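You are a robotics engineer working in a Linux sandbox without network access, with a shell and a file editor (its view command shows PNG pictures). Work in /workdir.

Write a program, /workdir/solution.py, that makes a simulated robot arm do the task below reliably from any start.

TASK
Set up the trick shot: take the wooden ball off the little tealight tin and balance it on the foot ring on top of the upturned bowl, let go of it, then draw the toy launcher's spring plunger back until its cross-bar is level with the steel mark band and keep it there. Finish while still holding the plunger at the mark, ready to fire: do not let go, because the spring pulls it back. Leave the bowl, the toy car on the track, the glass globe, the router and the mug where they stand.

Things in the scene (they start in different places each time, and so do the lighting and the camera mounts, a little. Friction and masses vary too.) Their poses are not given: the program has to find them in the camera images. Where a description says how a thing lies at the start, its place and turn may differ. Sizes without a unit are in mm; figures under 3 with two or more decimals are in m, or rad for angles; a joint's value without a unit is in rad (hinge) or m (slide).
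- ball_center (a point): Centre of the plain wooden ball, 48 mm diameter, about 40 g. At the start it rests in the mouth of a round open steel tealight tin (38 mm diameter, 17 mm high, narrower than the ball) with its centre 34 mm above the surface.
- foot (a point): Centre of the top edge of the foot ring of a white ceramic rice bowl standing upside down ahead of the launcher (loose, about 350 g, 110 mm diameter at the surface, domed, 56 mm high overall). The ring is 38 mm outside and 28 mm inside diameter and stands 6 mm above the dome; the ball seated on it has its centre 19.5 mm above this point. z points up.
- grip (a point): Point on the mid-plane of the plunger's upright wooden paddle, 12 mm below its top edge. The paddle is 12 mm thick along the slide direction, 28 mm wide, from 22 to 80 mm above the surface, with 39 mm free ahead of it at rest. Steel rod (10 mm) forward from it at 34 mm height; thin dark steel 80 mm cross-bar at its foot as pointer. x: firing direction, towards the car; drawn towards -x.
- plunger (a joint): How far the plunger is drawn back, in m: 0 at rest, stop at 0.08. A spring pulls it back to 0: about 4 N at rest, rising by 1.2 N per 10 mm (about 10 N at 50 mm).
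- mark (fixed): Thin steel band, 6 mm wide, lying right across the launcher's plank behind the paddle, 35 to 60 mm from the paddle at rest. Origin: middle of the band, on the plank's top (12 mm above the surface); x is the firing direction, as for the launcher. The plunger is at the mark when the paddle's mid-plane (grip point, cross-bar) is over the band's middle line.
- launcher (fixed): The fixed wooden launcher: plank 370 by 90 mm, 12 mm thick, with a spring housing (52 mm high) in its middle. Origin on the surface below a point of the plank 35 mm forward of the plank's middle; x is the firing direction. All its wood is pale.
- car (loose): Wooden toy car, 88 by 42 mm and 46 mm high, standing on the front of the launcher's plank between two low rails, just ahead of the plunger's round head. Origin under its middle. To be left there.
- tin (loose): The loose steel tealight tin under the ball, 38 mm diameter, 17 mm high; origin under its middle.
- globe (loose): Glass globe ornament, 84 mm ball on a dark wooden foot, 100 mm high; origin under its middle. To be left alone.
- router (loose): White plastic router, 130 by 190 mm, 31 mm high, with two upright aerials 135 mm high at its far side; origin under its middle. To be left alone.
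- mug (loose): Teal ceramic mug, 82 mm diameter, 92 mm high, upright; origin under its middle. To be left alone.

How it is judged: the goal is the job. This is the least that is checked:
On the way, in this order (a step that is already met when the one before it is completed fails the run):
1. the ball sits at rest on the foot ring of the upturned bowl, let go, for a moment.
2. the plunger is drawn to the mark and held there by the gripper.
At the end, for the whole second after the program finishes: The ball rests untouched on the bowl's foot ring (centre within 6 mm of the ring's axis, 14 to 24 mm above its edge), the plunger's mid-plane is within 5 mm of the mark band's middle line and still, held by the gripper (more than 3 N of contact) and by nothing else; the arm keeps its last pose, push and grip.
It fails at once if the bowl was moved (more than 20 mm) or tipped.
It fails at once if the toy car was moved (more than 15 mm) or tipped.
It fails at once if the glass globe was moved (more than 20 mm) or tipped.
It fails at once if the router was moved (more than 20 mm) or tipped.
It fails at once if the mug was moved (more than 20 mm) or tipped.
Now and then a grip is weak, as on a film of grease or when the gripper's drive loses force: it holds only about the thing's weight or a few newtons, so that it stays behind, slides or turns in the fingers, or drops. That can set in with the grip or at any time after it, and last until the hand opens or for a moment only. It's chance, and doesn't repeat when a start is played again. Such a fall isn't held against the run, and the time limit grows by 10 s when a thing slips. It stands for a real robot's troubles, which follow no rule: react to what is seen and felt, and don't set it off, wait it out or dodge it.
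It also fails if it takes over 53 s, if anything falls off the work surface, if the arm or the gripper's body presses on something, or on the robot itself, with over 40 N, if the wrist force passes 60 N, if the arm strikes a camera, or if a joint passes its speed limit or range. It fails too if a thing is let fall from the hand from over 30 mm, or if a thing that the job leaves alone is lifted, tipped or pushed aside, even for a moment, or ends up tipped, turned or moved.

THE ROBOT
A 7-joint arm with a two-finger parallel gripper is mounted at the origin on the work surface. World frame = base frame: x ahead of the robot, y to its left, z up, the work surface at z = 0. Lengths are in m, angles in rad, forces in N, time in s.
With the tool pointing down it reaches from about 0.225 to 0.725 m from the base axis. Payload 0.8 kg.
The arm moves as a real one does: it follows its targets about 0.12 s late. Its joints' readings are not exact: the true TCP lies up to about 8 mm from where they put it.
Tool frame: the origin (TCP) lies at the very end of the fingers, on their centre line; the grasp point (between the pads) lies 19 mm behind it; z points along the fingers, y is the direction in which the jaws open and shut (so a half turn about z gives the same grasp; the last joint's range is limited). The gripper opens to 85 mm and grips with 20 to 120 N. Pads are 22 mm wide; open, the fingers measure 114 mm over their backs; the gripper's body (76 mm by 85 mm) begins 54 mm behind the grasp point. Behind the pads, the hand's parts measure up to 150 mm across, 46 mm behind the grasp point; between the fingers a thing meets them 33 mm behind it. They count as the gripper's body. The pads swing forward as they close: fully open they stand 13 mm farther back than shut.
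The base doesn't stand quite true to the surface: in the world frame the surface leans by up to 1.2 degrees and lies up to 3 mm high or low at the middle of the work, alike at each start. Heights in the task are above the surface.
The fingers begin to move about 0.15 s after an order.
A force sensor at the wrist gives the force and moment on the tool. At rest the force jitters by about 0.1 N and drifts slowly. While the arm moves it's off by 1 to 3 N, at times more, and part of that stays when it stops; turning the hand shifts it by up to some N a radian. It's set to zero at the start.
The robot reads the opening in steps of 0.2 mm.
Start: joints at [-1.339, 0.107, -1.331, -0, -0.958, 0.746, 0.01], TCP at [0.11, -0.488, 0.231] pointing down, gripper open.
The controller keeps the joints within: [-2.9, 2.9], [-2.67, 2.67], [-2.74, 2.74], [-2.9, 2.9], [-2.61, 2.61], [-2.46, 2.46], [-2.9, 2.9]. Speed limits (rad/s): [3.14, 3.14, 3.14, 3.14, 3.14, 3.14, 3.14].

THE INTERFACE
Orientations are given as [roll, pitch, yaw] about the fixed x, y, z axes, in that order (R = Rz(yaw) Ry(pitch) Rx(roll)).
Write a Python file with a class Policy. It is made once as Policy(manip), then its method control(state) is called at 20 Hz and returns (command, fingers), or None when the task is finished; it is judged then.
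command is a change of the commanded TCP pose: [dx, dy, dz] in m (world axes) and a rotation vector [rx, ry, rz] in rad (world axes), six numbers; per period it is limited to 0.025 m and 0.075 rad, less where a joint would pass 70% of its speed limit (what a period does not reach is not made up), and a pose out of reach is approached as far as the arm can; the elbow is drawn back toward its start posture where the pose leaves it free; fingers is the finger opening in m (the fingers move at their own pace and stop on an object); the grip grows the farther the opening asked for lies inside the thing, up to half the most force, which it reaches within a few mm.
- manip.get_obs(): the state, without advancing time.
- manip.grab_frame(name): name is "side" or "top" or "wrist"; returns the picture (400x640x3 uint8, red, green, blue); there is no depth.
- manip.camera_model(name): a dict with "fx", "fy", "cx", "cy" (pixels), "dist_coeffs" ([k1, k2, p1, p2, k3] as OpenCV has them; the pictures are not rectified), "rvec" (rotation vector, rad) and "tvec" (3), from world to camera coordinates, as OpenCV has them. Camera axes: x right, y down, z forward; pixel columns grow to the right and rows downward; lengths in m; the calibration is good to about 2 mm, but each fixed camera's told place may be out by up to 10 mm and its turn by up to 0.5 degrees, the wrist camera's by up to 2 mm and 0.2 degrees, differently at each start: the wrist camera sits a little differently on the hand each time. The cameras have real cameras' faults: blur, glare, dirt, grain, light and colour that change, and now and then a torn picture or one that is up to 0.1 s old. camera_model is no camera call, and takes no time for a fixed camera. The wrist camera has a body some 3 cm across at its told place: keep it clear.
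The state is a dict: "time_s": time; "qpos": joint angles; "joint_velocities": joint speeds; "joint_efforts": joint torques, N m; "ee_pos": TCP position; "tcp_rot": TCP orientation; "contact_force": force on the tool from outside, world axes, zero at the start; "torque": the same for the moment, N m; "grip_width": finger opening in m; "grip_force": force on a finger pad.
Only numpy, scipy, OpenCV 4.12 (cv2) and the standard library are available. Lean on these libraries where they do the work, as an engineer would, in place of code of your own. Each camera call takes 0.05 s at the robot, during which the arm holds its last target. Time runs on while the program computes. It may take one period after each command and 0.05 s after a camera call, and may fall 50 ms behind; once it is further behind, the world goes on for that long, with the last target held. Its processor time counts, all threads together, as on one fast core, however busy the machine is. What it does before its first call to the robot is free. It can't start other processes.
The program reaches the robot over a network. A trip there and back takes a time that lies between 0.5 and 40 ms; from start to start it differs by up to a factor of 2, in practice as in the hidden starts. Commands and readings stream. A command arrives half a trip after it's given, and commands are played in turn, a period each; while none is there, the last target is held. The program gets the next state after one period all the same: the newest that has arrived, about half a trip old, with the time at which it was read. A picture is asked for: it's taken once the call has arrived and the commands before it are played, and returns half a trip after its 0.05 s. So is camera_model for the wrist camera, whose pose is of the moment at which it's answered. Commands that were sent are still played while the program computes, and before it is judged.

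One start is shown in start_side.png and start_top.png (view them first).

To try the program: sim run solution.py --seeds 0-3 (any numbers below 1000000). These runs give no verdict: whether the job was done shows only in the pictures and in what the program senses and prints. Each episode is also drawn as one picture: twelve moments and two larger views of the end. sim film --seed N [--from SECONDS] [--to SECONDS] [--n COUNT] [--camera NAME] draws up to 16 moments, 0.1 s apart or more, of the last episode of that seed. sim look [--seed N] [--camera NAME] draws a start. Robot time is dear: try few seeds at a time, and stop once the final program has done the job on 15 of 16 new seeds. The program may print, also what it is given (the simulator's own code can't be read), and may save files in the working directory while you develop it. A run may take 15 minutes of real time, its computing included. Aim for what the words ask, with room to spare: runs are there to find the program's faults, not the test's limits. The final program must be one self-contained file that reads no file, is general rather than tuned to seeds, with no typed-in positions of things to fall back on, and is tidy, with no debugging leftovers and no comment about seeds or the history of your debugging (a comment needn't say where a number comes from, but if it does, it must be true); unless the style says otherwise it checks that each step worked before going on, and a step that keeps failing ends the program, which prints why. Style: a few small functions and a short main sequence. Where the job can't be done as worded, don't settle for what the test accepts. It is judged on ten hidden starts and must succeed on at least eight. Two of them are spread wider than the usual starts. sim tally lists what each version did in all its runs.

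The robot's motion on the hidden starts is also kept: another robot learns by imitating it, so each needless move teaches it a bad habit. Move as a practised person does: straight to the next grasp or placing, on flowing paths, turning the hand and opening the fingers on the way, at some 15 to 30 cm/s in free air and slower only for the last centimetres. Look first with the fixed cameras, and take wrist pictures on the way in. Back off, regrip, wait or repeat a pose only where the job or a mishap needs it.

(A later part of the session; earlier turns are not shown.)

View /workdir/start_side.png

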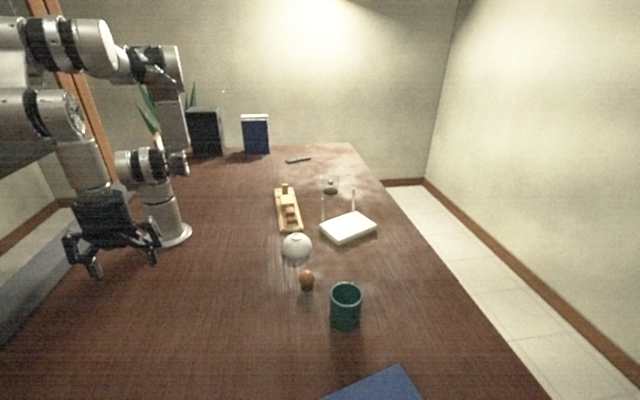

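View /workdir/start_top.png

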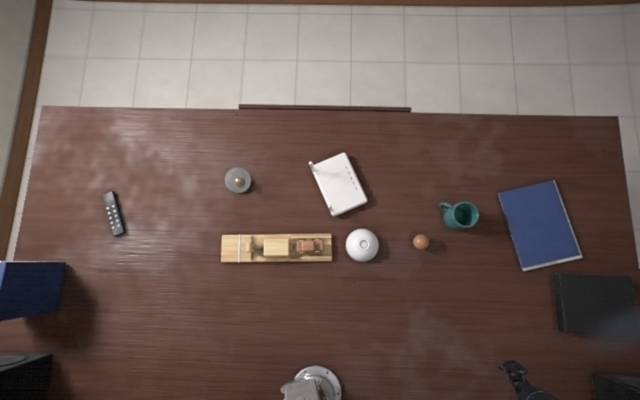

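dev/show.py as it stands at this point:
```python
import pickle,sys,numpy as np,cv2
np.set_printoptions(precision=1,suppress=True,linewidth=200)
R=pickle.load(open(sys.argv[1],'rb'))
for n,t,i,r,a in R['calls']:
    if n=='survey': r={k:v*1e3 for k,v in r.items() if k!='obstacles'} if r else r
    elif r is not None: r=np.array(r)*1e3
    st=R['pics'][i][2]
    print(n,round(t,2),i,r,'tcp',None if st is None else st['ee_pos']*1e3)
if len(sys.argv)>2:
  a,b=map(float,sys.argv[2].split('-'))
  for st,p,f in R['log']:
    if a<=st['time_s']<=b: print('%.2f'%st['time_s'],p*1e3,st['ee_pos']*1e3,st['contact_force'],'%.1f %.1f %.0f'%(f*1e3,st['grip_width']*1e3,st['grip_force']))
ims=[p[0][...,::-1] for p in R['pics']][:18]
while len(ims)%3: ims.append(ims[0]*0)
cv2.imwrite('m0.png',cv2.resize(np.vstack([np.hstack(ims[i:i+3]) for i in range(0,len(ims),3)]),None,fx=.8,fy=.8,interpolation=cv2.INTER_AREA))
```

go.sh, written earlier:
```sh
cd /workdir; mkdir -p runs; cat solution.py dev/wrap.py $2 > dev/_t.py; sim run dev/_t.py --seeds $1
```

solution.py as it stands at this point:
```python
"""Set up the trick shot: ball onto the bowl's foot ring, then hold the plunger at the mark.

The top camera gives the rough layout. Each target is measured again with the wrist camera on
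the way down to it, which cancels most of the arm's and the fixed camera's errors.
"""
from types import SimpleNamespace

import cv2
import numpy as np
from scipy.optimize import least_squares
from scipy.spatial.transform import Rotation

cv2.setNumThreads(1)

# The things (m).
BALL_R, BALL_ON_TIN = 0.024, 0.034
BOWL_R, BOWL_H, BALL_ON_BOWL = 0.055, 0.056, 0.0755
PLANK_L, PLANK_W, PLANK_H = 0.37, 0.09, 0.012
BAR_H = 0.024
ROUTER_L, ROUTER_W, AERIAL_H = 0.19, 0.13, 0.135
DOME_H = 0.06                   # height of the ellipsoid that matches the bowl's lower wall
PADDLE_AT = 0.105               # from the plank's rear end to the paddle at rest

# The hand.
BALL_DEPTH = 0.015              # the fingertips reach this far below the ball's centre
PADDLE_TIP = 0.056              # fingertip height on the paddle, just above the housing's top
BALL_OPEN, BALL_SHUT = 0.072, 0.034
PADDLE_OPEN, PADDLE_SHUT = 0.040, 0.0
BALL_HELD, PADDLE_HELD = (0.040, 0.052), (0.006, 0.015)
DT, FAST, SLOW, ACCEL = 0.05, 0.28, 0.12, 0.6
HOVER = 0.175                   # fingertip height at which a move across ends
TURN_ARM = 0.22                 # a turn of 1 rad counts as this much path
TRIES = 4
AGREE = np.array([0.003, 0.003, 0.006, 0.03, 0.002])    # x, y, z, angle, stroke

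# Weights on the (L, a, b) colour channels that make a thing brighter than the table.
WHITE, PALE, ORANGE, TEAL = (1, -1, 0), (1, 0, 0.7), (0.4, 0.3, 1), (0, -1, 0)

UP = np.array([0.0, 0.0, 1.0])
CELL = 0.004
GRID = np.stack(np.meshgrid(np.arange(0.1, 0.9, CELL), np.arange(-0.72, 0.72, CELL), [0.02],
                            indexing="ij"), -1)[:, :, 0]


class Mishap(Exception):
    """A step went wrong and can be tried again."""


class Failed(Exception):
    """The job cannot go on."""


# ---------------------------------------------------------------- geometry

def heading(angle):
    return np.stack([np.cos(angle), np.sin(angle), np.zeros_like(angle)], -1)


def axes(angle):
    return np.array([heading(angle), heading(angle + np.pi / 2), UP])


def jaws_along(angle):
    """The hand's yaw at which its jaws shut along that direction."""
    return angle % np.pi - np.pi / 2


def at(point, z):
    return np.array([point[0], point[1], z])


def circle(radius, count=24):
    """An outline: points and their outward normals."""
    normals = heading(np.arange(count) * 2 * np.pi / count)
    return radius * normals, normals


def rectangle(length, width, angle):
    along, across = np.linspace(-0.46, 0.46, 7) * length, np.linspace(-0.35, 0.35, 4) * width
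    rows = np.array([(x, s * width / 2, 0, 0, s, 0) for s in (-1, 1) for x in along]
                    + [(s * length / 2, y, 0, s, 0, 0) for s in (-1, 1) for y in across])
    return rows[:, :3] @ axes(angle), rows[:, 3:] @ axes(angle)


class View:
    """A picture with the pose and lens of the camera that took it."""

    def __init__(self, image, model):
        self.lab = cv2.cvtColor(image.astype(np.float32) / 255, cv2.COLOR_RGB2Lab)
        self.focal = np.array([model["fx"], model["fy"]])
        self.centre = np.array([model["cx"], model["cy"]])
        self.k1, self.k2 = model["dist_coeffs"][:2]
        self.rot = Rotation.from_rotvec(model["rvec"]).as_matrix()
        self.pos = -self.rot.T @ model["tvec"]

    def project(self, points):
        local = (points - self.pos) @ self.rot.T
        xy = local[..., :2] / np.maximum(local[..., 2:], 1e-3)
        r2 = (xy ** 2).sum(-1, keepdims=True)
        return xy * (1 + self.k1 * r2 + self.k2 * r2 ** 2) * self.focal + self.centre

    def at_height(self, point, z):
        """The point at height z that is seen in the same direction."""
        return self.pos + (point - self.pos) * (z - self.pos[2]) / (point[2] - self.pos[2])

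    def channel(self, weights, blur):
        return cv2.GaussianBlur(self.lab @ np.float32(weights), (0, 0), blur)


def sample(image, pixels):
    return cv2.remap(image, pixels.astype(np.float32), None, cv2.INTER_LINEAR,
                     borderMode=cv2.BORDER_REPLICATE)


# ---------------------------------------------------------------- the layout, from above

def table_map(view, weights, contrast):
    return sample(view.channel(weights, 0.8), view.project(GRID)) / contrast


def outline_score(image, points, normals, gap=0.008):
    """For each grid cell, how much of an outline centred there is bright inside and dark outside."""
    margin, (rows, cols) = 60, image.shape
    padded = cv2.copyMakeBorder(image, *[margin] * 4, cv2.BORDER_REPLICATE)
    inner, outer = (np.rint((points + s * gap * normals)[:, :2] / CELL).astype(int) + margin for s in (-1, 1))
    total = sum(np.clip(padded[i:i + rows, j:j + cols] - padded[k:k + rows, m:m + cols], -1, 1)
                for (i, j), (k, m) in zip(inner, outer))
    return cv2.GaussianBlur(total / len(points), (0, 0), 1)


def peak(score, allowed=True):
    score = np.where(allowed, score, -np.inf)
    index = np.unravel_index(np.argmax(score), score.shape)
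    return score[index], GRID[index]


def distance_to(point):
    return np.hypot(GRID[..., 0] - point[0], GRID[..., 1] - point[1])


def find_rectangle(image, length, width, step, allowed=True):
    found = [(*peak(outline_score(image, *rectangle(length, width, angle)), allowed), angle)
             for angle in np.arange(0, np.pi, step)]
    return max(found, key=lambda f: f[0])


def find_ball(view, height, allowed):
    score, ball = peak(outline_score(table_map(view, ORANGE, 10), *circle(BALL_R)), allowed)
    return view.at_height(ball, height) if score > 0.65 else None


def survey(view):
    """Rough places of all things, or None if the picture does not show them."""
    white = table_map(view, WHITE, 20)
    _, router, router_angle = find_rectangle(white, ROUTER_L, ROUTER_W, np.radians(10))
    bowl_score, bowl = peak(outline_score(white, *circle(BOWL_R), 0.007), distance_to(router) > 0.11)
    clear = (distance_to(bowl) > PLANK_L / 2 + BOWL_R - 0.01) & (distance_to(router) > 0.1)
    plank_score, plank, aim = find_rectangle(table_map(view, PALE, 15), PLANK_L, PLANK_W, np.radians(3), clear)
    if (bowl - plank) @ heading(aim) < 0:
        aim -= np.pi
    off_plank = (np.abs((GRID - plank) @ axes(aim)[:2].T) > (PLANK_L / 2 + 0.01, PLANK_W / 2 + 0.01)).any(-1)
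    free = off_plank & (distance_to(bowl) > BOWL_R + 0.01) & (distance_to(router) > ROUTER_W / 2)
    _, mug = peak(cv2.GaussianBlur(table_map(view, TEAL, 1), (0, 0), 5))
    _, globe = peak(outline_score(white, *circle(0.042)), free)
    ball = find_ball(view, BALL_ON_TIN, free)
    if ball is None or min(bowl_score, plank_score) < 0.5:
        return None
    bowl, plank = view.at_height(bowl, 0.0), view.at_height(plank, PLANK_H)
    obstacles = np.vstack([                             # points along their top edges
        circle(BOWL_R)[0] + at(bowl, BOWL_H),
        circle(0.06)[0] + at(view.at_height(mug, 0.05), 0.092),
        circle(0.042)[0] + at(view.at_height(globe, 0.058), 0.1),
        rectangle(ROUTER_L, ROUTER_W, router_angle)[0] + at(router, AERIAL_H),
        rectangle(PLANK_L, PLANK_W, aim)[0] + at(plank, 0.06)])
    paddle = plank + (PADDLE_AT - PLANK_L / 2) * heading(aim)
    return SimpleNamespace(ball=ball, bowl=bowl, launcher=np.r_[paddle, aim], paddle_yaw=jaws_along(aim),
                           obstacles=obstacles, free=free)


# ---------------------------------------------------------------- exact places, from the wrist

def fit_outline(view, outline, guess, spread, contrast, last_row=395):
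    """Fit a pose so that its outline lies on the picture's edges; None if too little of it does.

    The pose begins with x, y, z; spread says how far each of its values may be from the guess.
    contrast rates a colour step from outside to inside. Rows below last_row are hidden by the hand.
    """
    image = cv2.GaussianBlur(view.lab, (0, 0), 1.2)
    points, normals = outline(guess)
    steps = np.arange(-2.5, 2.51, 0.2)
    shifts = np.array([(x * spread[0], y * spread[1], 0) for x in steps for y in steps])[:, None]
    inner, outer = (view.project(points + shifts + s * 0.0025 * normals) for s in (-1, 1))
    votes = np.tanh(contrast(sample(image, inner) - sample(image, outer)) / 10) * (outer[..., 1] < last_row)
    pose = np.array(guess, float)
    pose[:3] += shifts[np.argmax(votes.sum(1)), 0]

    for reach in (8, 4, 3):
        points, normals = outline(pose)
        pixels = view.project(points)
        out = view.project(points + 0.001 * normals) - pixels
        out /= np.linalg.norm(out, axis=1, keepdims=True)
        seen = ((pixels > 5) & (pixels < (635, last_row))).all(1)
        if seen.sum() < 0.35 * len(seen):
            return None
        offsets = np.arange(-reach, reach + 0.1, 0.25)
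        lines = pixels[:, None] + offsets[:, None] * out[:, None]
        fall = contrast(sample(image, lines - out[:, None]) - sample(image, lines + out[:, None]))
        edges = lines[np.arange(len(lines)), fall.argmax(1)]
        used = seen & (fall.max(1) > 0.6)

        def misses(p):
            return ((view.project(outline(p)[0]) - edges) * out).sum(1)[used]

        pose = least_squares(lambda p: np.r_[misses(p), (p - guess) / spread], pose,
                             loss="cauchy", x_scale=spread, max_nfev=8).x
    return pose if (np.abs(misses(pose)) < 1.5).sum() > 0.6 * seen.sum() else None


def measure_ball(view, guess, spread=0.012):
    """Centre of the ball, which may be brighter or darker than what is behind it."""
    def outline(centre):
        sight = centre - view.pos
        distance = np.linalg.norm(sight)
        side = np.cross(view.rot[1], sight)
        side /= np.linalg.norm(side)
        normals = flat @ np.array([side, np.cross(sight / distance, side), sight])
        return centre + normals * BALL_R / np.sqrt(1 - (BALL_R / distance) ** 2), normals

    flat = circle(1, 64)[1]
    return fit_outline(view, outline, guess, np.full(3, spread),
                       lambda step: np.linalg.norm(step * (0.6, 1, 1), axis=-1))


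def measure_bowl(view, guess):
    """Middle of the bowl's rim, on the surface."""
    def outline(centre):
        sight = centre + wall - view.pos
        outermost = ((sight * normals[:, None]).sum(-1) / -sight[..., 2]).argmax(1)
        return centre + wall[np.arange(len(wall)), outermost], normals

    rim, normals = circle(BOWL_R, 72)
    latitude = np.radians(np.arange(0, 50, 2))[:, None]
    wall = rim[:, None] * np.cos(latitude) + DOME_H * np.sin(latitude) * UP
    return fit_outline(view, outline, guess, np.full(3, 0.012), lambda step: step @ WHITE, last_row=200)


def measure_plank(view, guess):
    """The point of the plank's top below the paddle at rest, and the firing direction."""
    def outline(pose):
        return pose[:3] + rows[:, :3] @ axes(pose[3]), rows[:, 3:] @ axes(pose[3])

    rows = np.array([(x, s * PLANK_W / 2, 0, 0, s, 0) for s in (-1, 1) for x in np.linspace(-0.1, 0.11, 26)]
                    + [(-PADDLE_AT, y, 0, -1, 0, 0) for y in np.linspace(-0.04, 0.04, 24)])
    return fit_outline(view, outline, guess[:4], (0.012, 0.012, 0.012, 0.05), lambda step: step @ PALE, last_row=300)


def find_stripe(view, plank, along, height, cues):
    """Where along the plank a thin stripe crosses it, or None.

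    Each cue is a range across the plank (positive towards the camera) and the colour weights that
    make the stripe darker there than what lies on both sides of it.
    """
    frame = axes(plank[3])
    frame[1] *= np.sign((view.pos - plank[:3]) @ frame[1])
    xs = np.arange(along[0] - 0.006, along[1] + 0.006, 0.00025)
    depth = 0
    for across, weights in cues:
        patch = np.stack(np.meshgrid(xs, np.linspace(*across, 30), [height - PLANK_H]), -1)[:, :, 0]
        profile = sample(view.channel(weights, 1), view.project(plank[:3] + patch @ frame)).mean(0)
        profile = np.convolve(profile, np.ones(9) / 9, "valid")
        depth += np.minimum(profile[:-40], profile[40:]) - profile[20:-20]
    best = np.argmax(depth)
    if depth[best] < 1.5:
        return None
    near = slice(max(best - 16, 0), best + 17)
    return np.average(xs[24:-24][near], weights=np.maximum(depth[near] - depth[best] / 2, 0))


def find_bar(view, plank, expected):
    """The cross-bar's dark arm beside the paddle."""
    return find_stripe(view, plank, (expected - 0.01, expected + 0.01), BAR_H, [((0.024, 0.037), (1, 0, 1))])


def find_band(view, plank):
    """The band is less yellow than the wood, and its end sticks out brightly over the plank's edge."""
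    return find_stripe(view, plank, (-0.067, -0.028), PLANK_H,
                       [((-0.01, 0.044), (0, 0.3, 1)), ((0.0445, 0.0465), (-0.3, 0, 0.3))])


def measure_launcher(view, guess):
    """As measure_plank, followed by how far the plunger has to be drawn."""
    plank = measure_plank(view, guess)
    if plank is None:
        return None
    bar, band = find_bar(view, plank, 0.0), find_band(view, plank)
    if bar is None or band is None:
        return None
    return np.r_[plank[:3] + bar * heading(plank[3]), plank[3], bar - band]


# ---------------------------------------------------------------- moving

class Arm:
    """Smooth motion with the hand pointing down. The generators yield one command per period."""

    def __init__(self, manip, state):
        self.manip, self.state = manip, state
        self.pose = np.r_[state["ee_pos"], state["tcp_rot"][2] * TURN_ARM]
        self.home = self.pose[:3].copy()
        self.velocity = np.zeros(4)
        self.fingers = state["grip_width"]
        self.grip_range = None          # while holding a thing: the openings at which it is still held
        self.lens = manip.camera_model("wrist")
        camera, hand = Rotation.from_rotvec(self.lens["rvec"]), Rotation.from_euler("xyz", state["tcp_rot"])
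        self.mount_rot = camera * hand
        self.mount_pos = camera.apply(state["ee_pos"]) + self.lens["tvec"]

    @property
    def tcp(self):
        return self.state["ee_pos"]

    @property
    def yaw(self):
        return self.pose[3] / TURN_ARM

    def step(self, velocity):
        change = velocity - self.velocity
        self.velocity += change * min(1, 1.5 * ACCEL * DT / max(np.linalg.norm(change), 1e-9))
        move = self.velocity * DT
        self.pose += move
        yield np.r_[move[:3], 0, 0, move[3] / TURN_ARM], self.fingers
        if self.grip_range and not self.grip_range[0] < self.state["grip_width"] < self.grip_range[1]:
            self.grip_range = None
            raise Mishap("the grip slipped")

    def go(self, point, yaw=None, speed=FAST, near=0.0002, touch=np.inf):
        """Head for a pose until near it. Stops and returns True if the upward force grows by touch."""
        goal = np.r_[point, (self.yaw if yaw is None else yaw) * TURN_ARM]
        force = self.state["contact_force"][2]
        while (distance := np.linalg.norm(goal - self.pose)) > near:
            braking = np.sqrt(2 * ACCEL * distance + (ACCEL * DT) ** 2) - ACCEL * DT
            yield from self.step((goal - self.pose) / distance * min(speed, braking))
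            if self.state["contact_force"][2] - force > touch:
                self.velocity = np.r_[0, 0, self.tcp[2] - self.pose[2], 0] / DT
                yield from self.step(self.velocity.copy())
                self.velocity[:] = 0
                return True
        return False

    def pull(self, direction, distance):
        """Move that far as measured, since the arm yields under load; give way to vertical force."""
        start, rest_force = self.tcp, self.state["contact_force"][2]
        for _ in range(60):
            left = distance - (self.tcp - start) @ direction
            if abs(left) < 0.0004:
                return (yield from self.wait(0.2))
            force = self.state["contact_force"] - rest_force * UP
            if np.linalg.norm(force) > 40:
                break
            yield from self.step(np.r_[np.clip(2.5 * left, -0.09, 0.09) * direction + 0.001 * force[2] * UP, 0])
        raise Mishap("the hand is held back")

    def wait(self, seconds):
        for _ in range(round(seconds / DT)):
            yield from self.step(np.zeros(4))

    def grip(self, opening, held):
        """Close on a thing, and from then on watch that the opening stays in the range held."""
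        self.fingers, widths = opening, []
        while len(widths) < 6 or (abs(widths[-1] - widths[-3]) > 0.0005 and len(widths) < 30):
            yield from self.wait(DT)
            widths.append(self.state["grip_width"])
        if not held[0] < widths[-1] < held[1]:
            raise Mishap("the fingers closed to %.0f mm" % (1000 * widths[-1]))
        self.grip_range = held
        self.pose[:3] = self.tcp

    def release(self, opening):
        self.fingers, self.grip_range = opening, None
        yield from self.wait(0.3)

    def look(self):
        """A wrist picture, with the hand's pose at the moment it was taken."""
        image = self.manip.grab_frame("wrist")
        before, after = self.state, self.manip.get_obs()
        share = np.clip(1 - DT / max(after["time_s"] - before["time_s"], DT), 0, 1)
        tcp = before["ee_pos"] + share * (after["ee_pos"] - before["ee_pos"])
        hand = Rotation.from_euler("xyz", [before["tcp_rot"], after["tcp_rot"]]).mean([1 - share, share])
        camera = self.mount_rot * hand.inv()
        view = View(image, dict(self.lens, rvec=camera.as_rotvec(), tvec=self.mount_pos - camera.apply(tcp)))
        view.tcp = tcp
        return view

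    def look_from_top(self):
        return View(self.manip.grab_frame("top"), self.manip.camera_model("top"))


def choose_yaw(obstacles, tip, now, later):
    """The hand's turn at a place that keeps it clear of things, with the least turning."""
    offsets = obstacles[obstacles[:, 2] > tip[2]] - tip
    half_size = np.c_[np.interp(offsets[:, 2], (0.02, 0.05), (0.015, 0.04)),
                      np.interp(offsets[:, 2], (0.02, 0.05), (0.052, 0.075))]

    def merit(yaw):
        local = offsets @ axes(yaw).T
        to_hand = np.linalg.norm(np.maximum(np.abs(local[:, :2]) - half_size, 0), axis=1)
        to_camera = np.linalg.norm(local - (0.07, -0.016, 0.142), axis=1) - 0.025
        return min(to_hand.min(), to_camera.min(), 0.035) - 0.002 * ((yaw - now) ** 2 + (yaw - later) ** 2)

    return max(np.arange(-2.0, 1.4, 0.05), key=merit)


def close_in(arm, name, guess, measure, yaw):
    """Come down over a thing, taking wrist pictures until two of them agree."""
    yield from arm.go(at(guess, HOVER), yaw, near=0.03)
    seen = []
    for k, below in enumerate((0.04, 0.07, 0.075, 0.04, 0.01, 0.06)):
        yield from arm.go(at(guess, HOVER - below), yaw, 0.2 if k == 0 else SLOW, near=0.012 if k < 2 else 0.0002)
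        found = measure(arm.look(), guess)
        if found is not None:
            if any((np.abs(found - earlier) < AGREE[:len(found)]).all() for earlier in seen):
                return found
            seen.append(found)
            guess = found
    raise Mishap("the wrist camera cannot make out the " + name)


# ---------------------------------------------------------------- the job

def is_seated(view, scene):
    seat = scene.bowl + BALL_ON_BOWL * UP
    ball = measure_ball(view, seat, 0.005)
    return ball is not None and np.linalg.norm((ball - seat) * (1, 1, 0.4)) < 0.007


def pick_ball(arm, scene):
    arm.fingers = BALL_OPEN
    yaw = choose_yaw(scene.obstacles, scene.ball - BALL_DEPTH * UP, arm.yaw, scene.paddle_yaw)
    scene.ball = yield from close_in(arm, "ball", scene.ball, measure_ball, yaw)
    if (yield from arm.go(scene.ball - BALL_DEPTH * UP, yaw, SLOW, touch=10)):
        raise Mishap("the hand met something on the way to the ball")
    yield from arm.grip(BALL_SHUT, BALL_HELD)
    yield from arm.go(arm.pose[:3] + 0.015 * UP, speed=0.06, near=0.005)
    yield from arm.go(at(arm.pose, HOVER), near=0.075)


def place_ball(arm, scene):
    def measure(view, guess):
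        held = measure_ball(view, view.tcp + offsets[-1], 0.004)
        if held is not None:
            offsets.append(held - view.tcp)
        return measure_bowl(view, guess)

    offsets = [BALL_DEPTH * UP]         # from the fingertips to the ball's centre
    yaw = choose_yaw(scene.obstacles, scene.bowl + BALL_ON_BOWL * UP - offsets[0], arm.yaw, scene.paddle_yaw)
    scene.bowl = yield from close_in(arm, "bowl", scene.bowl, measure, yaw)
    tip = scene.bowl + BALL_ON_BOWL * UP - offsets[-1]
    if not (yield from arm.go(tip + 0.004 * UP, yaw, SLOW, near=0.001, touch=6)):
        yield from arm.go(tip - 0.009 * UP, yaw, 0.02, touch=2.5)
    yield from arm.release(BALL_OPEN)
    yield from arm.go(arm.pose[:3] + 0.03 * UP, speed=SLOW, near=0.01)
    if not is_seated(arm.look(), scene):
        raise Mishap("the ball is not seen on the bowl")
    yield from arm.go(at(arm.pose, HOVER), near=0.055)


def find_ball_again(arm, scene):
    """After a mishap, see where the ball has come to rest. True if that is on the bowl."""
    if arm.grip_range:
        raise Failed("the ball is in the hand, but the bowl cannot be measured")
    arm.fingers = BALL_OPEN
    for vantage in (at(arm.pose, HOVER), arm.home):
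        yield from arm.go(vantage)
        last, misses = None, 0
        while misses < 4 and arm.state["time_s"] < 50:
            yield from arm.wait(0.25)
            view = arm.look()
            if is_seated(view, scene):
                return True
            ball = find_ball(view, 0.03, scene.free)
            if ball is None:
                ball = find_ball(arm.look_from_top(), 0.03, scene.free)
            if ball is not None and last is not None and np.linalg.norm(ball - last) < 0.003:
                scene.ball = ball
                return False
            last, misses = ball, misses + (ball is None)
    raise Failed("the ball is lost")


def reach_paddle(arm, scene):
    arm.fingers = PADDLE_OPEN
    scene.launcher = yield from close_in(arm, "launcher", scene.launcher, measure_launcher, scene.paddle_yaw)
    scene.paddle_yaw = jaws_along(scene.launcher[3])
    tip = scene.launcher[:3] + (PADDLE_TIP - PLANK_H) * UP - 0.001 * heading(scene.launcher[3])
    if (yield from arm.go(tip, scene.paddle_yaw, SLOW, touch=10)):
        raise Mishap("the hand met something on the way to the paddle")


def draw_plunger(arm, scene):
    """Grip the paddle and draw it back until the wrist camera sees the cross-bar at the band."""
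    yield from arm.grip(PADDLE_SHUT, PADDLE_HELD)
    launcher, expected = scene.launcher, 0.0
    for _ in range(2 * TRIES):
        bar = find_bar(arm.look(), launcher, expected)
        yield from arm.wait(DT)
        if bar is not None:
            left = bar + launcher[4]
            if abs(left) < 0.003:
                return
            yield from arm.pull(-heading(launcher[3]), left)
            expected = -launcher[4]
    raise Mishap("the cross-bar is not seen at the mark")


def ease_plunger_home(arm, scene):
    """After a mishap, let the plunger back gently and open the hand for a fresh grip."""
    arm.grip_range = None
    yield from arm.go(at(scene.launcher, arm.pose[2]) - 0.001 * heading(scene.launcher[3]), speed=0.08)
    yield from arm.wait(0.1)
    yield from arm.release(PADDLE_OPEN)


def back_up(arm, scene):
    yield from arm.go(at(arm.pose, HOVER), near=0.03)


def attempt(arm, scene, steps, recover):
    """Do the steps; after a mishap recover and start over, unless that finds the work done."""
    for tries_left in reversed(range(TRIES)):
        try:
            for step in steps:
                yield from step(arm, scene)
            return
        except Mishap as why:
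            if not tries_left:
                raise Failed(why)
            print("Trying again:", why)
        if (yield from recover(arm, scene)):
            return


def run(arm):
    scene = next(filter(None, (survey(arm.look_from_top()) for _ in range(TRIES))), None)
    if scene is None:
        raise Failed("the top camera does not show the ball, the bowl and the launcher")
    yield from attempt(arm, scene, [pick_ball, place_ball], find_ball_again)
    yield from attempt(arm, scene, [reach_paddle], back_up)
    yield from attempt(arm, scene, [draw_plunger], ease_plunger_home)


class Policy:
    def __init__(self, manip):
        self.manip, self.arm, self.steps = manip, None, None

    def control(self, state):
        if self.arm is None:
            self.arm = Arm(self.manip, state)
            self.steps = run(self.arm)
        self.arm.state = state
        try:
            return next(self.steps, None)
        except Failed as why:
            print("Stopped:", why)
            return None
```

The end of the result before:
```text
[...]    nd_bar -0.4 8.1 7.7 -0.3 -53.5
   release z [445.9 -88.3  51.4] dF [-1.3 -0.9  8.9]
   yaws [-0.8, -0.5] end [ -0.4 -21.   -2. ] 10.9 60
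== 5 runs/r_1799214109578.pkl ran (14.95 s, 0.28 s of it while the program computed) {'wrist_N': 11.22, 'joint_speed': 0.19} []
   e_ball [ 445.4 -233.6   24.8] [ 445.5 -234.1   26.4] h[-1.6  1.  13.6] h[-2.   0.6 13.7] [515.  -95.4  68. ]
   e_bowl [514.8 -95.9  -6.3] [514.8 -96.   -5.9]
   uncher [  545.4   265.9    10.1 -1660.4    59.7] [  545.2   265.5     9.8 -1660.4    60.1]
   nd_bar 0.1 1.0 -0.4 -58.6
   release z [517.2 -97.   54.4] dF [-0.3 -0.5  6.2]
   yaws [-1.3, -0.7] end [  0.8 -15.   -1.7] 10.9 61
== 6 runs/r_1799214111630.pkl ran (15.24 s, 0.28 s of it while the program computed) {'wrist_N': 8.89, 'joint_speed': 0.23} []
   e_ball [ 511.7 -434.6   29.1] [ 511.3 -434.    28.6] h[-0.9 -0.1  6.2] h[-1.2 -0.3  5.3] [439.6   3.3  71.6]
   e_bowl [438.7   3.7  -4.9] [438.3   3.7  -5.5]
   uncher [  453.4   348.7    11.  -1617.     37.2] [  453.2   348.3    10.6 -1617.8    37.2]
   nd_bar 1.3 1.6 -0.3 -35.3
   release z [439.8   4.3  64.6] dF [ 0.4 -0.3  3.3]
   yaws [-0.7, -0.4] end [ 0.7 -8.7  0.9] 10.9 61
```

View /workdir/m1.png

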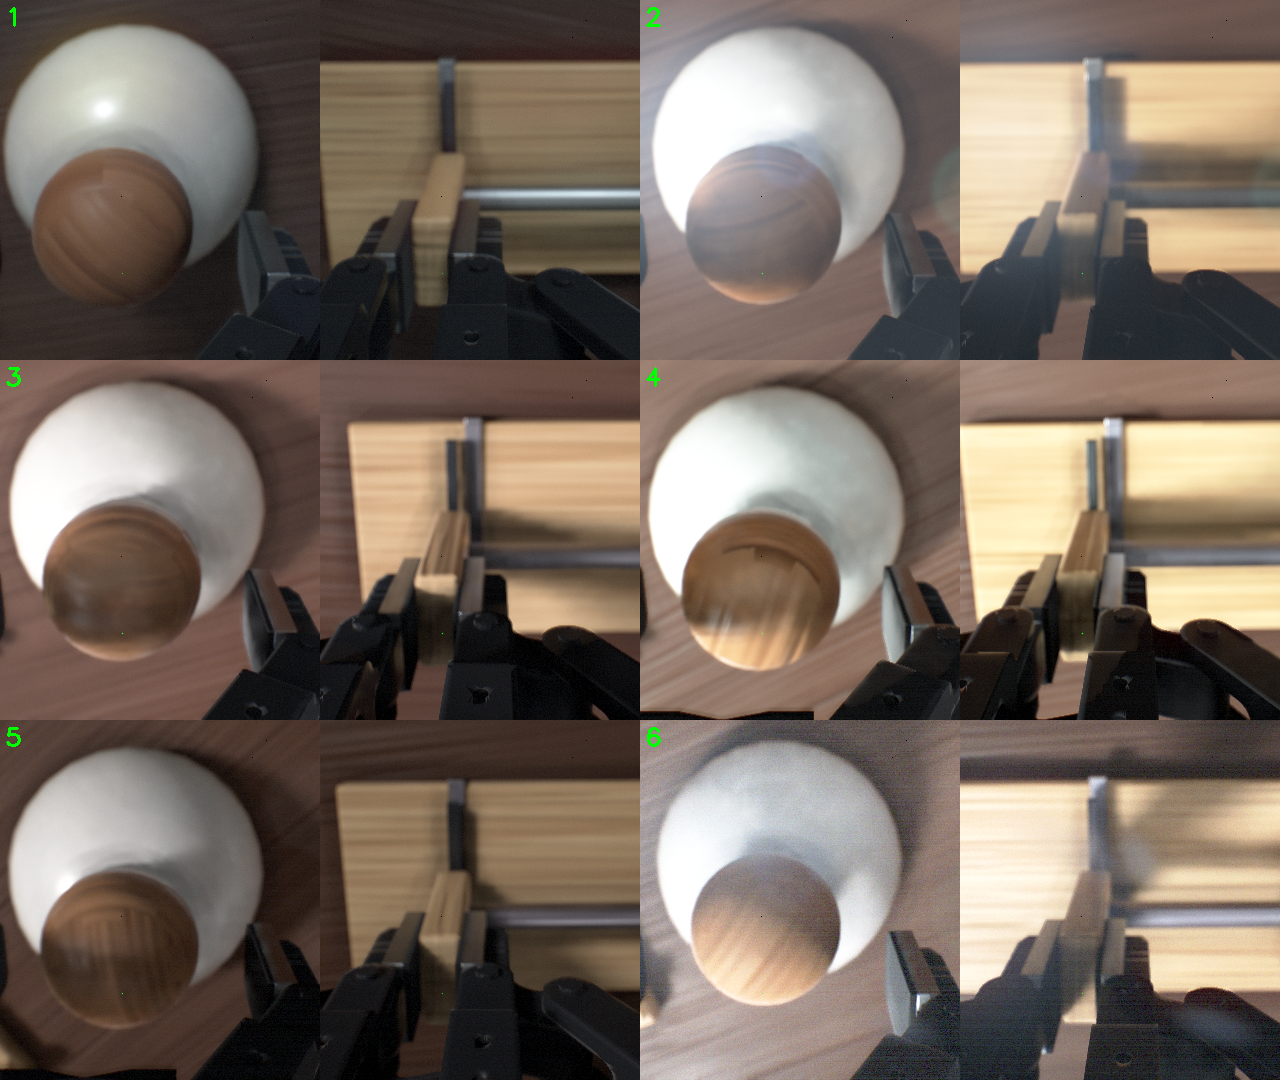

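```bash
cd /workdir; python dev/show.py runs/r_1799214111630.pkl 3.2-5.6 | grep -v '^[a-z]'; cat > dev/t5.py <<'E'
import sys;sys.path.insert(0,'.')
from solution import *
import pickle,glob,time
np.set_printoptions(precision=1,suppress=True,linewidth=200)
F=lambda *x:np.array(x,float)*1e3
for f in sorted(glob.glob('runs/*'))[1:]:
    R=pickle.load(open(f,'rb'));C=R['calls'];print(f)
    g=[c[3] for c in C if c[0]=='measure_launcher' and c[3] is not None][0]
    last=[c[2] for c in C if c[0]=='measure_launcher']
    W=[(1,0,1),(.5,0,1),(0,.3,1)]
    for i in last:
        v=View(*R['pics'][i][:2]);p=measure_plank(v,g)
        print('  rest',F(*[find_stripe(v,p,(-.004,.004),BAR_H,[((.024,.037),w)]) for w in W]),F(find_band(v,p)))
    band=find_band(v,p)
    for i in range(last[-1]+1,len(R['pics'])):
        v=View(*R['pics'][i][:2]);t=(R['pics'][i][2]['ee_pos']-p[:3])@heading(p[3])
        print('  tcp',F(t),'bar-tcp',F(*[find_stripe(v,p,(t-.004,t+.004),BAR_H,[((.024,.037),w)]) for w in W])-t*1e3,'band end err',F(find_stripe(v,p,(band-.006,band+.006),PLANK_H,[((0.041,0.044),(0,.3,1)),((0.0445,0.0465),(-.3,0,.3))]))-band*1e3)
E
python dev/t5.py
```

```text
3.24 [ 511.5 -434.4   36.9 -154. ] [ 511.7 -436.5   57.1] [-2.8  0.6  1. ] 72.0 72.0 0
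3.29 [ 511.4 -434.3   30.9 -154. ] [ 511.5 -436.3   50.9] [-3.4  0.2 -0.4] 72.0 72.0 0
3.34 [ 511.4 -434.2   25.  -154. ] [ 511.4 -436.1   44.7] [-2.8  1.8  0.7] 72.0 72.0 0
3.39 [ 511.3 -434.1   20.5 -154. ] [ 511.3 -436.    38.7] [-2.9  0.4  0.3] 72.0 72.0 0
3.44 [ 511.3 -434.1   17.2 -154. ] [ 511.3 -435.9   32.8] [-2.5  1.   0.9] 72.0 72.0 0
3.49 [ 511.3 -434.    15.1 -154. ] [ 511.1 -435.7   27.1] [-2.9  0.2 -0.6] 72.0 72.0 0
3.54 [ 511.3 -434.    14.  -154. ] [ 510.7 -435.3   21.9] [-3.3 -0.6 -1.5] 72.0 72.0 0
3.59 [ 511.3 -434.    13.6 -154. ] [ 510.4 -434.9   17.9] [-3.6  0.1 -0.2] 72.0 72.0 0
3.64 [ 511.3 -434.    13.6 -154. ] [ 510.3 -434.9   15.4] [-3.7  0.3 -0.6] 34.0 72.0 0
3.69 [ 511.3 -434.    13.6 -154. ] [ 510.6 -435.1   14.3] [-3.5  0.3 -0.4] 34.0 72.0 0
3.74 [ 511.3 -434.    13.6 -154. ] [ 511.  -435.5   14.3] [-3.   0.2 -0.4] 34.0 72.0 0
3.79 [ 511.3 -434.    13.6 -154. ] [ 511.4 -435.8   14.6] [-3.1  0.4  0.2] 34.0 72.0 0
3.84 [ 511.3 -434.    13.6 -154. ] [ 511.6 -436.    14.8] [-3.  -0.1 -0. ] 34.0 67.3 0
3.89 [ 511.3 -434.    13.6 -154. ] [ 511.5 -436.    14.6] [-2.9  0.4 -0.1] 34.0 60.3 0
3.94 [ 511.3 -434.    13.6 -154. ] [ 511.3 -435.8   14.2] [-3.   0.6 -0.5] 34.0 52.9 0
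3.99 [ 511.3 -434.    13.6 -154. ] [ 511.4 -435.9   14.4] [-3.9  0.7  3.5] 34.0 45.6 57
4.04 [ 511.3 -434.    13.6 -154. ] [ 511.9 -436.3   15. ] [-3.   0.3 -0. ] 34.0 45.4 61
4.09 [ 511.9 -436.4   16.9 -154. ] [ 511.9 -436.4   14.7] [-3.   0.1  1.8] 34.0 45.2 61
4.14 [ 511.9 -436.4   19.9 -154. ] [ 511.9 -436.3   14.7] [-2.7  0.2  0.9] 34.0 45.2 61
4.19 [ 511.9 -436.4   22.9 -154. ] [ 511.7 -436.2   14.7] [-2.3  0.3  1.2] 34.0 45.2 61
4.24 [ 511.9 -436.4   25.9 -154. ] [ 511.2 -435.8   14.7] [-2.  -0.1  0.4] 34.0 45.2 61
4.29 [ 511.9 -436.4   31.2 -154. ] [ 509.6 -434.5   15.3] [-3.1  0.9 -0.3] 34.0 45.2 61
4.34 [ 511.9 -436.4   38.7 -154. ] [ 508.6 -433.5   17.1] [-3.2  1.4 -1.2] 34.0 45.2 61
4.39 [ 511.9 -436.4   48.4 -154. ] [ 508.9 -433.8   20.8] [-2.9  1.1 -1.5] 34.0 45.2 61
4.44 [ 511.9 -436.4   60.4 -154. ] [ 509.3 -434.1   26.4] [-3.8  1.4 -0.9] 34.0 45.2 61
4.49 [ 511.9 -436.4   74.4 -154. ] [ 509.6 -434.3   34.1] [-2.6 -0.3 -1.6] 34.0 45.2 61
4.54 [ 511.9 -436.4   88.4 -154. ] [ 509.8 -434.6   43.8] [-4.2 -0.  -0.8] 34.0 45.2 61
4.59 [ 511.9 -436.4  102.4 -154. ] [ 510.1 -434.8   55.8] [-3.5 -0.5 -1.1] 34.0 45.2 61
4.64 [ 511.7 -434.7  115.  -153.7] [ 510.7 -435.2   69.6] [-2.9  0.6 -0.7] 34.0 45.2 61
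4.69 [ 511.1 -431.4  126.  -153.3] [ 511.5 -436.    84.6] [-3.6 -0.3  1.7] 34.0 45.2 61
4.74 [ 510.3 -426.4  135.6 -152.5] [ 512.1 -436.5   99.3] [-2.5  0.1  0.8] 34.0 45.2 61
4.79 [ 509.3 -419.9  143.6 -151.5] [ 512.  -435.7  112.6] [-1.5 -1.   0.6] 34.0 45.2 61
4.84 [ 508.  -411.7  150.  -150.3] [ 511.2 -432.9  124. ] [-2.1 -0.1  0.3] 34.0 45.2 61
4.89 [ 506.4 -402.   154.9 -148.9] [ 510.2 -428.1  133.7] [-2.1  0.1 -0.9] 34.0 45.2 61
4.94 [ 504.6 -390.8  158.1 -147.2] [ 509.8 -422.3  142.6] [-2.4  0.6 -0.4] 34.0 45.2 61
4.99 [ 502.6 -378.1  159.7 -145.3] [ 508.8 -414.7  150.6] [-1.7 -1.2  0. ] 34.0 46.4 25
5.04 [ 500.4 -364.4  160.3 -143.2] [ 507.5 -405.7  156.8] [-2.7 -0.1  0.8] 34.0 47.4 5
5.09 [ 498.2 -350.7  160.8 -141.2] [ 506.1 -395.2  160.9] [-2.2 -1.4  0.1] 34.0 47.6 3
5.14 [ 496.  -337.1  161.4 -139.1] [ 504.2 -382.8  163.2] [-2.2 -1.  -1.1] 34.0 45.0 63
5.19 [ 493.8 -323.4  161.9 -137.1] [ 502.  -369.3  164.3] [-3.6 -0.4 -1. ] 34.0 45.0 61
5.24 [ 491.6 -309.8  162.5 -135. ] [ 499.8 -355.3  165. ] [-3.9 -0.3 -1.5] 34.0 45.0 61
5.29 [ 489.4 -296.1  163.  -133. ] [ 497.6 -341.6  165.7] [-2.9  0.3 -0.9] 34.0 45.0 61
5.34 [ 487.2 -282.4  163.5 -131. ] [ 495.5 -328.   166.6] [-1.6  0.2 -3.1] 34.0 45.0 61
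5.39 [ 485.  -268.8  164.1 -128.9] [ 493.4 -314.3  167.3] [-2.1 -0.9 -0.9] 34.0 45.0 61
5.44 [ 482.8 -255.1  164.6 -126.9] [ 491.3 -300.6  168.1] [-1.7  0.8 -0.6] 34.0 45.0 61
5.49 [ 480.6 -241.4  165.2 -124.8] [ 489.1 -286.9  168.7] [-1.8 -1.5  0.8] 34.0 45.0 61
5.54 [ 478.4 -227.8  165.7 -122.8] [ 487.  -273.2  169.3] [-2.8 -0.7  2.6] 34.0 45.0 61
5.59 [ 476.2 -214.1  166.3 -120.7] [ 484.8 -259.5  170. ] [-2.7 -0.2  0.8] 34.0 45.0 61
runs/r_1799213993916.pkl
  rest [-1.2 -1.2 -1.1] [-41.1]
  rest [-1.7 -1.9 -1.9] [-41.4]
  rest [-1.9 -1.9 -1.7] [-41.4]
  tcp [-2.8] bar-tcp [1.  0.9 1.2] band end err [0.2]
  tcp [-38.5] bar-tcp [ 0.7  0.8 -0.4] band end err [-0.4]
  tcp [-42.1] bar-tcp [2.6 2.4 1.2] band end err [-0.5]
  tcp [-44.8] bar-tcp [3.3 3.3 2.8] band end err [-0.4]
runs/r_1799214090399.pkl
  rest [0.6 0.5 0.3] [-45.3]
  rest [-0.2 -0.2 -0.3] [-45.3]
  tcp [-0.7] bar-tcp [0.5 0.4 0.4] band end err [0.1]
  tcp [-45.5] bar-tcp [2.5 2.4 2. ] band end err [0.3]
runs/r_1799214091207.pkl
  rest [-0.5 -0.5 -0.4] [-45.5]
  rest [-0.3 -0.3 -0.2] [-45.3]
  rest [-1.1 -1.  -0.8] [-45.7]
  tcp [-1.3] bar-tcp [-0.1  0.   0.3] band end err [-0.2]
  tcp [-54.1] bar-tcp [-0.5 -0.4 -0.4] band end err [-0.4]
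runs/r_1799214092212.pkl
  rest [-1.9 -1.8 -1.7] [-53.3]
  rest [-1.2 -1.2 -1.1] [-53.]
  tcp [-0.9] bar-tcp [-0.9 -0.8 -0.8] band end err [-1.3]
  tcp [-51.7] bar-tcp [-1.4 -1.4 -1.4] band end err [-1.]
runs/r_1799214092748.pkl
  rest [1.9 1.9 1.8] [-57.4]
  rest [-0.2 -0.2 -0.1] [-58.]
  tcp [-0.9] bar-tcp [0.  0.1 0.2] band end err [-1.]
  tcp [-66.1] bar-tcp [ 0.1  0.  -0.1] band end err [-0.]
runs/r_1799214109578.pkl
  rest [ 0.  -0.2 -0.7] [-59.7]
  rest [1.  0.7 0.2] [-59.2]
  tcp [-1.9] bar-tcp [2.1 1.9 1.5] band end err [-0.5]
  tcp [-61.4] bar-tcp [3.3 3.1 2.6] band end err [-0.2]
runs/r_1799214111630.pkl
  rest [1.2 0.8 0.3] [-36.]
  rest [1.6 1.2 0.6] [-35.6]
  tcp [-1.3] bar-tcp [2.  1.7 1.4] band end err [-0.3]
  tcp [-38.] bar-tcp [3.6 3.4 2.8] band end err [-0.3]
```

```bash
cd /workdir; python - <<'E'
s=open('solution.py').read()
def rep(a,b):
    global s
    assert s.count(a)==1,(a,s.count(a))
    s=s.replace(a,b)
a=s.index("def find_bar");b=s.index("def measure_launcher")
s=s[:a]+'''def find_bar(view, plank, expected):
    """The cross-bar's dark arm beside the paddle. The search is narrow, to leave out its shadow."""
    return find_stripe(view, plank, (expected - 0.004, expected + 0.004), BAR_H, [((0.024, 0.037), (0.25, 0.3, 1))])


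def find_band(view, plank, along=(-0.067, -0.028), seen_from=-0.01):
    """The band is less yellow than the wood, and its end sticks out brightly over the plank's edge."""
    return find_stripe(view, plank, along, PLANK_H,
                       [((seen_from, 0.044), (0, 0.3, 1)), ((0.0445, 0.0465), (-0.3, 0, 0.3))])


'''+s[b:]
a=s.index("def draw_plunger");b=s.index("def ease_plunger_home")
s=s[:a]+'''def draw_plunger(arm, scene):
    """Grip the paddle and draw it back until the cross-bar, which now moves with the hand, is at the band."""
    def along(point):
        return (point - launcher[:3]) @ forward

    launcher, forward, mark = scene.launcher, heading(scene.launcher[3]), -scene.launcher[4]
    yield from arm.grip(PADDLE_SHUT, PADDLE_HELD)
    bar = find_bar(arm.look(), launcher, along(arm.tcp))
    lead = 0.0 if bar is None else bar - along(arm.tcp)
    for _ in range(TRIES):
        yield from arm.pull(-forward, along(arm.tcp) + lead - mark)
        band = find_band(arm.look(), launcher, (mark - 0.006, mark + 0.006), seen_from=0.041)
        yield from arm.wait(DT)
        if band is not None:
            if abs(along(arm.tcp) + lead - band) < 0.0025 and arm.state["grip_force"] > FIRM:
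                return
            mark = band
    raise Mishap("the cross-bar is not seen firmly held at the mark")


'''+s[b:]
a=s.index("    def grip(self");b=s.index("    def release")
s=s[:a]+'''    def grip(self, opening, held):
        """Close firmly on a thing, and from then on watch that the opening stays in the range held."""
        was_open = self.fingers
        for _ in range(TRIES):
            self.fingers, widths = opening, []
            while len(widths) < 7 or (abs(widths[-1] - widths[-3]) > 0.0005 and len(widths) < 30):
                yield from self.wait(DT)
                widths.append(self.state["grip_width"])
            if not held[0] < widths[-1] < held[1]:
                raise Mishap("the fingers closed to %.0f mm" % (1000 * widths[-1]))
            if self.state["grip_force"] > FIRM:
                self.grip_range, self.pose[:3] = held, self.tcp
                return
            print("Trying again: the grip is weak")
            yield from self.release(was_open)
        raise Mishap("the grip stays weak")

'''+s[b:]
rep("DT, FAST,","FIRM = 20                       # least pad force of a sound grip, N\nDT, FAST,")
open('solution.py','w').write(s)
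E
sh dev/go.sh 3,4,7,8,9,10,11,12 > o.txt; python dev/summ.py o.txt
```

View /workdir/m1.png

```text
== 3 runs/r_1799214177919.pkl ran (15.17 s, 0.36 s of it while the program computed) {'wrist_N': 11.4, 'joint_speed': 0.2} []
   e_ball [ 483.2 -246.3   26.7] [ 483.1 -246.1   26.9] h[-0.7  0.5 13.4] h[-1.   0.2 13.5] [431.9  -0.3  70.3]
   e_bowl [431.3   0.2  -4.9] [431.3  -0.   -4.3]
   uncher [  420.4   363.2     9.8 -1528.7    58. ] [  420.1   362.8     8.9 -1528.8    58. ]
   nd_bar -0.4 -0.1 -0.6
   release z [432.5  -0.2  55.4] dF [-0.3 -1.7  4.8]
   yaws [-0.65, -0.3] end [  2.6 -10.9   2.7] 10.9 60
== 4 runs/r_1799214179229.pkl ran (15.06 s, 0.23 s of it while the program computed) {'wrist_N': 9.91, 'joint_speed': 0.23} []
   e_ball [ 567.6 -200.6   23.1] [ 567.3 -200.9   24. ] h[-1.6  0.7 14.7] h[-1.1  0.4 15.4] [443.6 -86.9  65.2]
   e_bowl [443.7 -87.   -8.2] [444.4 -87.5  -6.6]
   uncher [  509.4   270.7     7.9 -1748.3    45.1] [  509.4   270.4     7.8 -1748.2    45. ]
   nd_bar -0.4 -0.3 -0.4
   release z [445.7 -88.2  51.3] dF [ 0.1 -0.6  3.8]
   yaws [-0.8, -0.5] end [-0.5 -9.6  2.7] 10.9 60
== 7 runs/r_1799214179148.pkl ran (14.87 s, 0.23 s of it while the program computed) {'wrist_N': 10.94, 'joint_speed': 0.26} []
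   e_ball [ 468.6 -185.7   26.8] [ 468.5 -185.9   27.1] h[-0.7  1.6 13.6] h[-1.2  1.4 14.3] [469.  -74.9  67.6]
   e_bowl [469.3 -75.5  -6.2] [469.4 -75.6  -4.7]
   uncher [  515.5   278.2     8.2 -1684.     53. ] [  515.1   277.6     7.5 -1683.8    52.9]
   nd_bar -0.1 0.3 -0.7
   release z [471.  -77.2  54.6] dF [-0.3 -0.4  6.3]
   yaws [-1.45, -0.6] end [  0.2 -10.4   3.1] 11.1 60
== 8 runs/r_1799214179383.pkl ran (14.63 s, 0.28 s of it while the program computed) {'wrist_N': 9.15, 'joint_speed': 0.18} []
   e_ball [ 495.1 -178.4   28.5] [ 494.8 -178.2   27.9] h[-0.8  1.  12.7] h[-1.   0.8 12.7] [503.5  -0.4  69.7]
   e_bowl [502.8  -0.3  -5.5] [503.   -0.5  -4.5]
   uncher [  466.    351.4     9.6 -1440.3    38.5] [  465.7   351.1     8.7 -1439.7    38.7]
   nd_bar -0.7 0.3 -0.6
   release z [504.5  -1.3  55.9] dF [ 0.3 -1.6  4.6]
   yaws [-0.45, -0.15] end [ 2.2 -8.6  3.7] 10.9 61
== 9 runs/r_1799214199210.pkl ran (14.71 s, 0.21 s of it while the program computed) {'wrist_N': 9.57, 'joint_speed': 0.2} []
   e_ball [ 517.2 -387.1   27.2] [ 517.2 -387.1   26.9] h[-0.5 -0.3 13.3] h[-0.6 -0.8 13.3] [ 465.3 -183.3   65.9]
   e_bowl [ 465.9 -182.5   -5.4] [ 465.6 -182.6   -5.9]
   uncher [  421.    159.5    11.2 -1441.7    42.6] [  420.6   159.8    10.6 -1445.3    42.5]
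   nd_bar -0.2 -0.3 -0.3
   release z [ 466.2 -182.    55.3] dF [-0.3 -0.6  3.6]
   yaws [-0.1, 0.0] end [ 3.8 -9.5  2.1] 10.9 61
== 10 runs/r_1799214200550.pkl ran (15.15 s, 0.23 s of it while the program computed) {'wrist_N': 10.4, 'joint_speed': 0.19} []
   e_ball [ 496.4 -318.    25.4] [ 496.1 -317.9   25. ] h[-0.1  1.9 12.8] h[-0.7  1.4 12.9] [494.  -36.6  68.2]
   e_bowl [493.8 -36.2  -7. ] [493.6 -36.5  -6.3]
   uncher [  550.    328.7     9.  -1717.7    48. ] [  549.2   328.2     7.7 -1718.1    48.2]
   nd_bar -0.1 0.6 -1.1
   release z [494.3 -38.   54. ] dF [ 0.1 -0.6  2.9]
   yaws [-0.5, -0.35] end [-0.9 -9.8  3.2] 11.1 60
== 11 runs/r_1799214199821.pkl ran (14.34 s, 0.23 s of it while the program computed) {'wrist_N': 11.17, 'joint_speed': 0.22} []
   e_ball [ 374.8 -372.    24.4] [ 375.1 -372.3   25.3] h[-1.5  1.1 11.8] h[-1.5  0.3 13. ] [ 376.6 -179.6   65.9]
   e_bowl [ 377.  -179.8   -7.4] [ 377.2 -179.8   -5.9]
   uncher [  459.5   182.     10.7 -1773.6    56.2] [  459.9   182.3     9.5 -1773.9    56.1]
   nd_bar -1.0 -0.8 -0.5
   release z [ 378.9 -180.2   53.8] dF [-0.3 -0.6  4.3]
   yaws [-0.8, -0.5] end [  0.6 -11.    1.7] 10.9 60
== 12 runs/r_1799214201129.pkl ran (15.3 s, 0.32 s of it while the program computed) {'wrist_N': 10.3, 'joint_speed': 0.21} []
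   e_ball [ 424.8 -343.6   27.2] [ 424.8 -343.5   26.8] h[-1.  1. 13.] h[-1.2  0.6 13.2] [498.    5.8  68.6]
   e_bowl [498.6   5.7  -3.9] [498.7   5.7  -3.7]
   uncher [  555.6   352.3    11.5 -1707.7    52.1] [  555.    351.5    10.5 -1707.6    52.3]
   nd_bar 0.1 0.6 -0.7
   release z [499.8   5.1  56.3] dF [-0.6 -0.5  5.8]
   yaws [-0.75, -0.45] end [ -1.5 -10.1   1.5] 10.9 61
```

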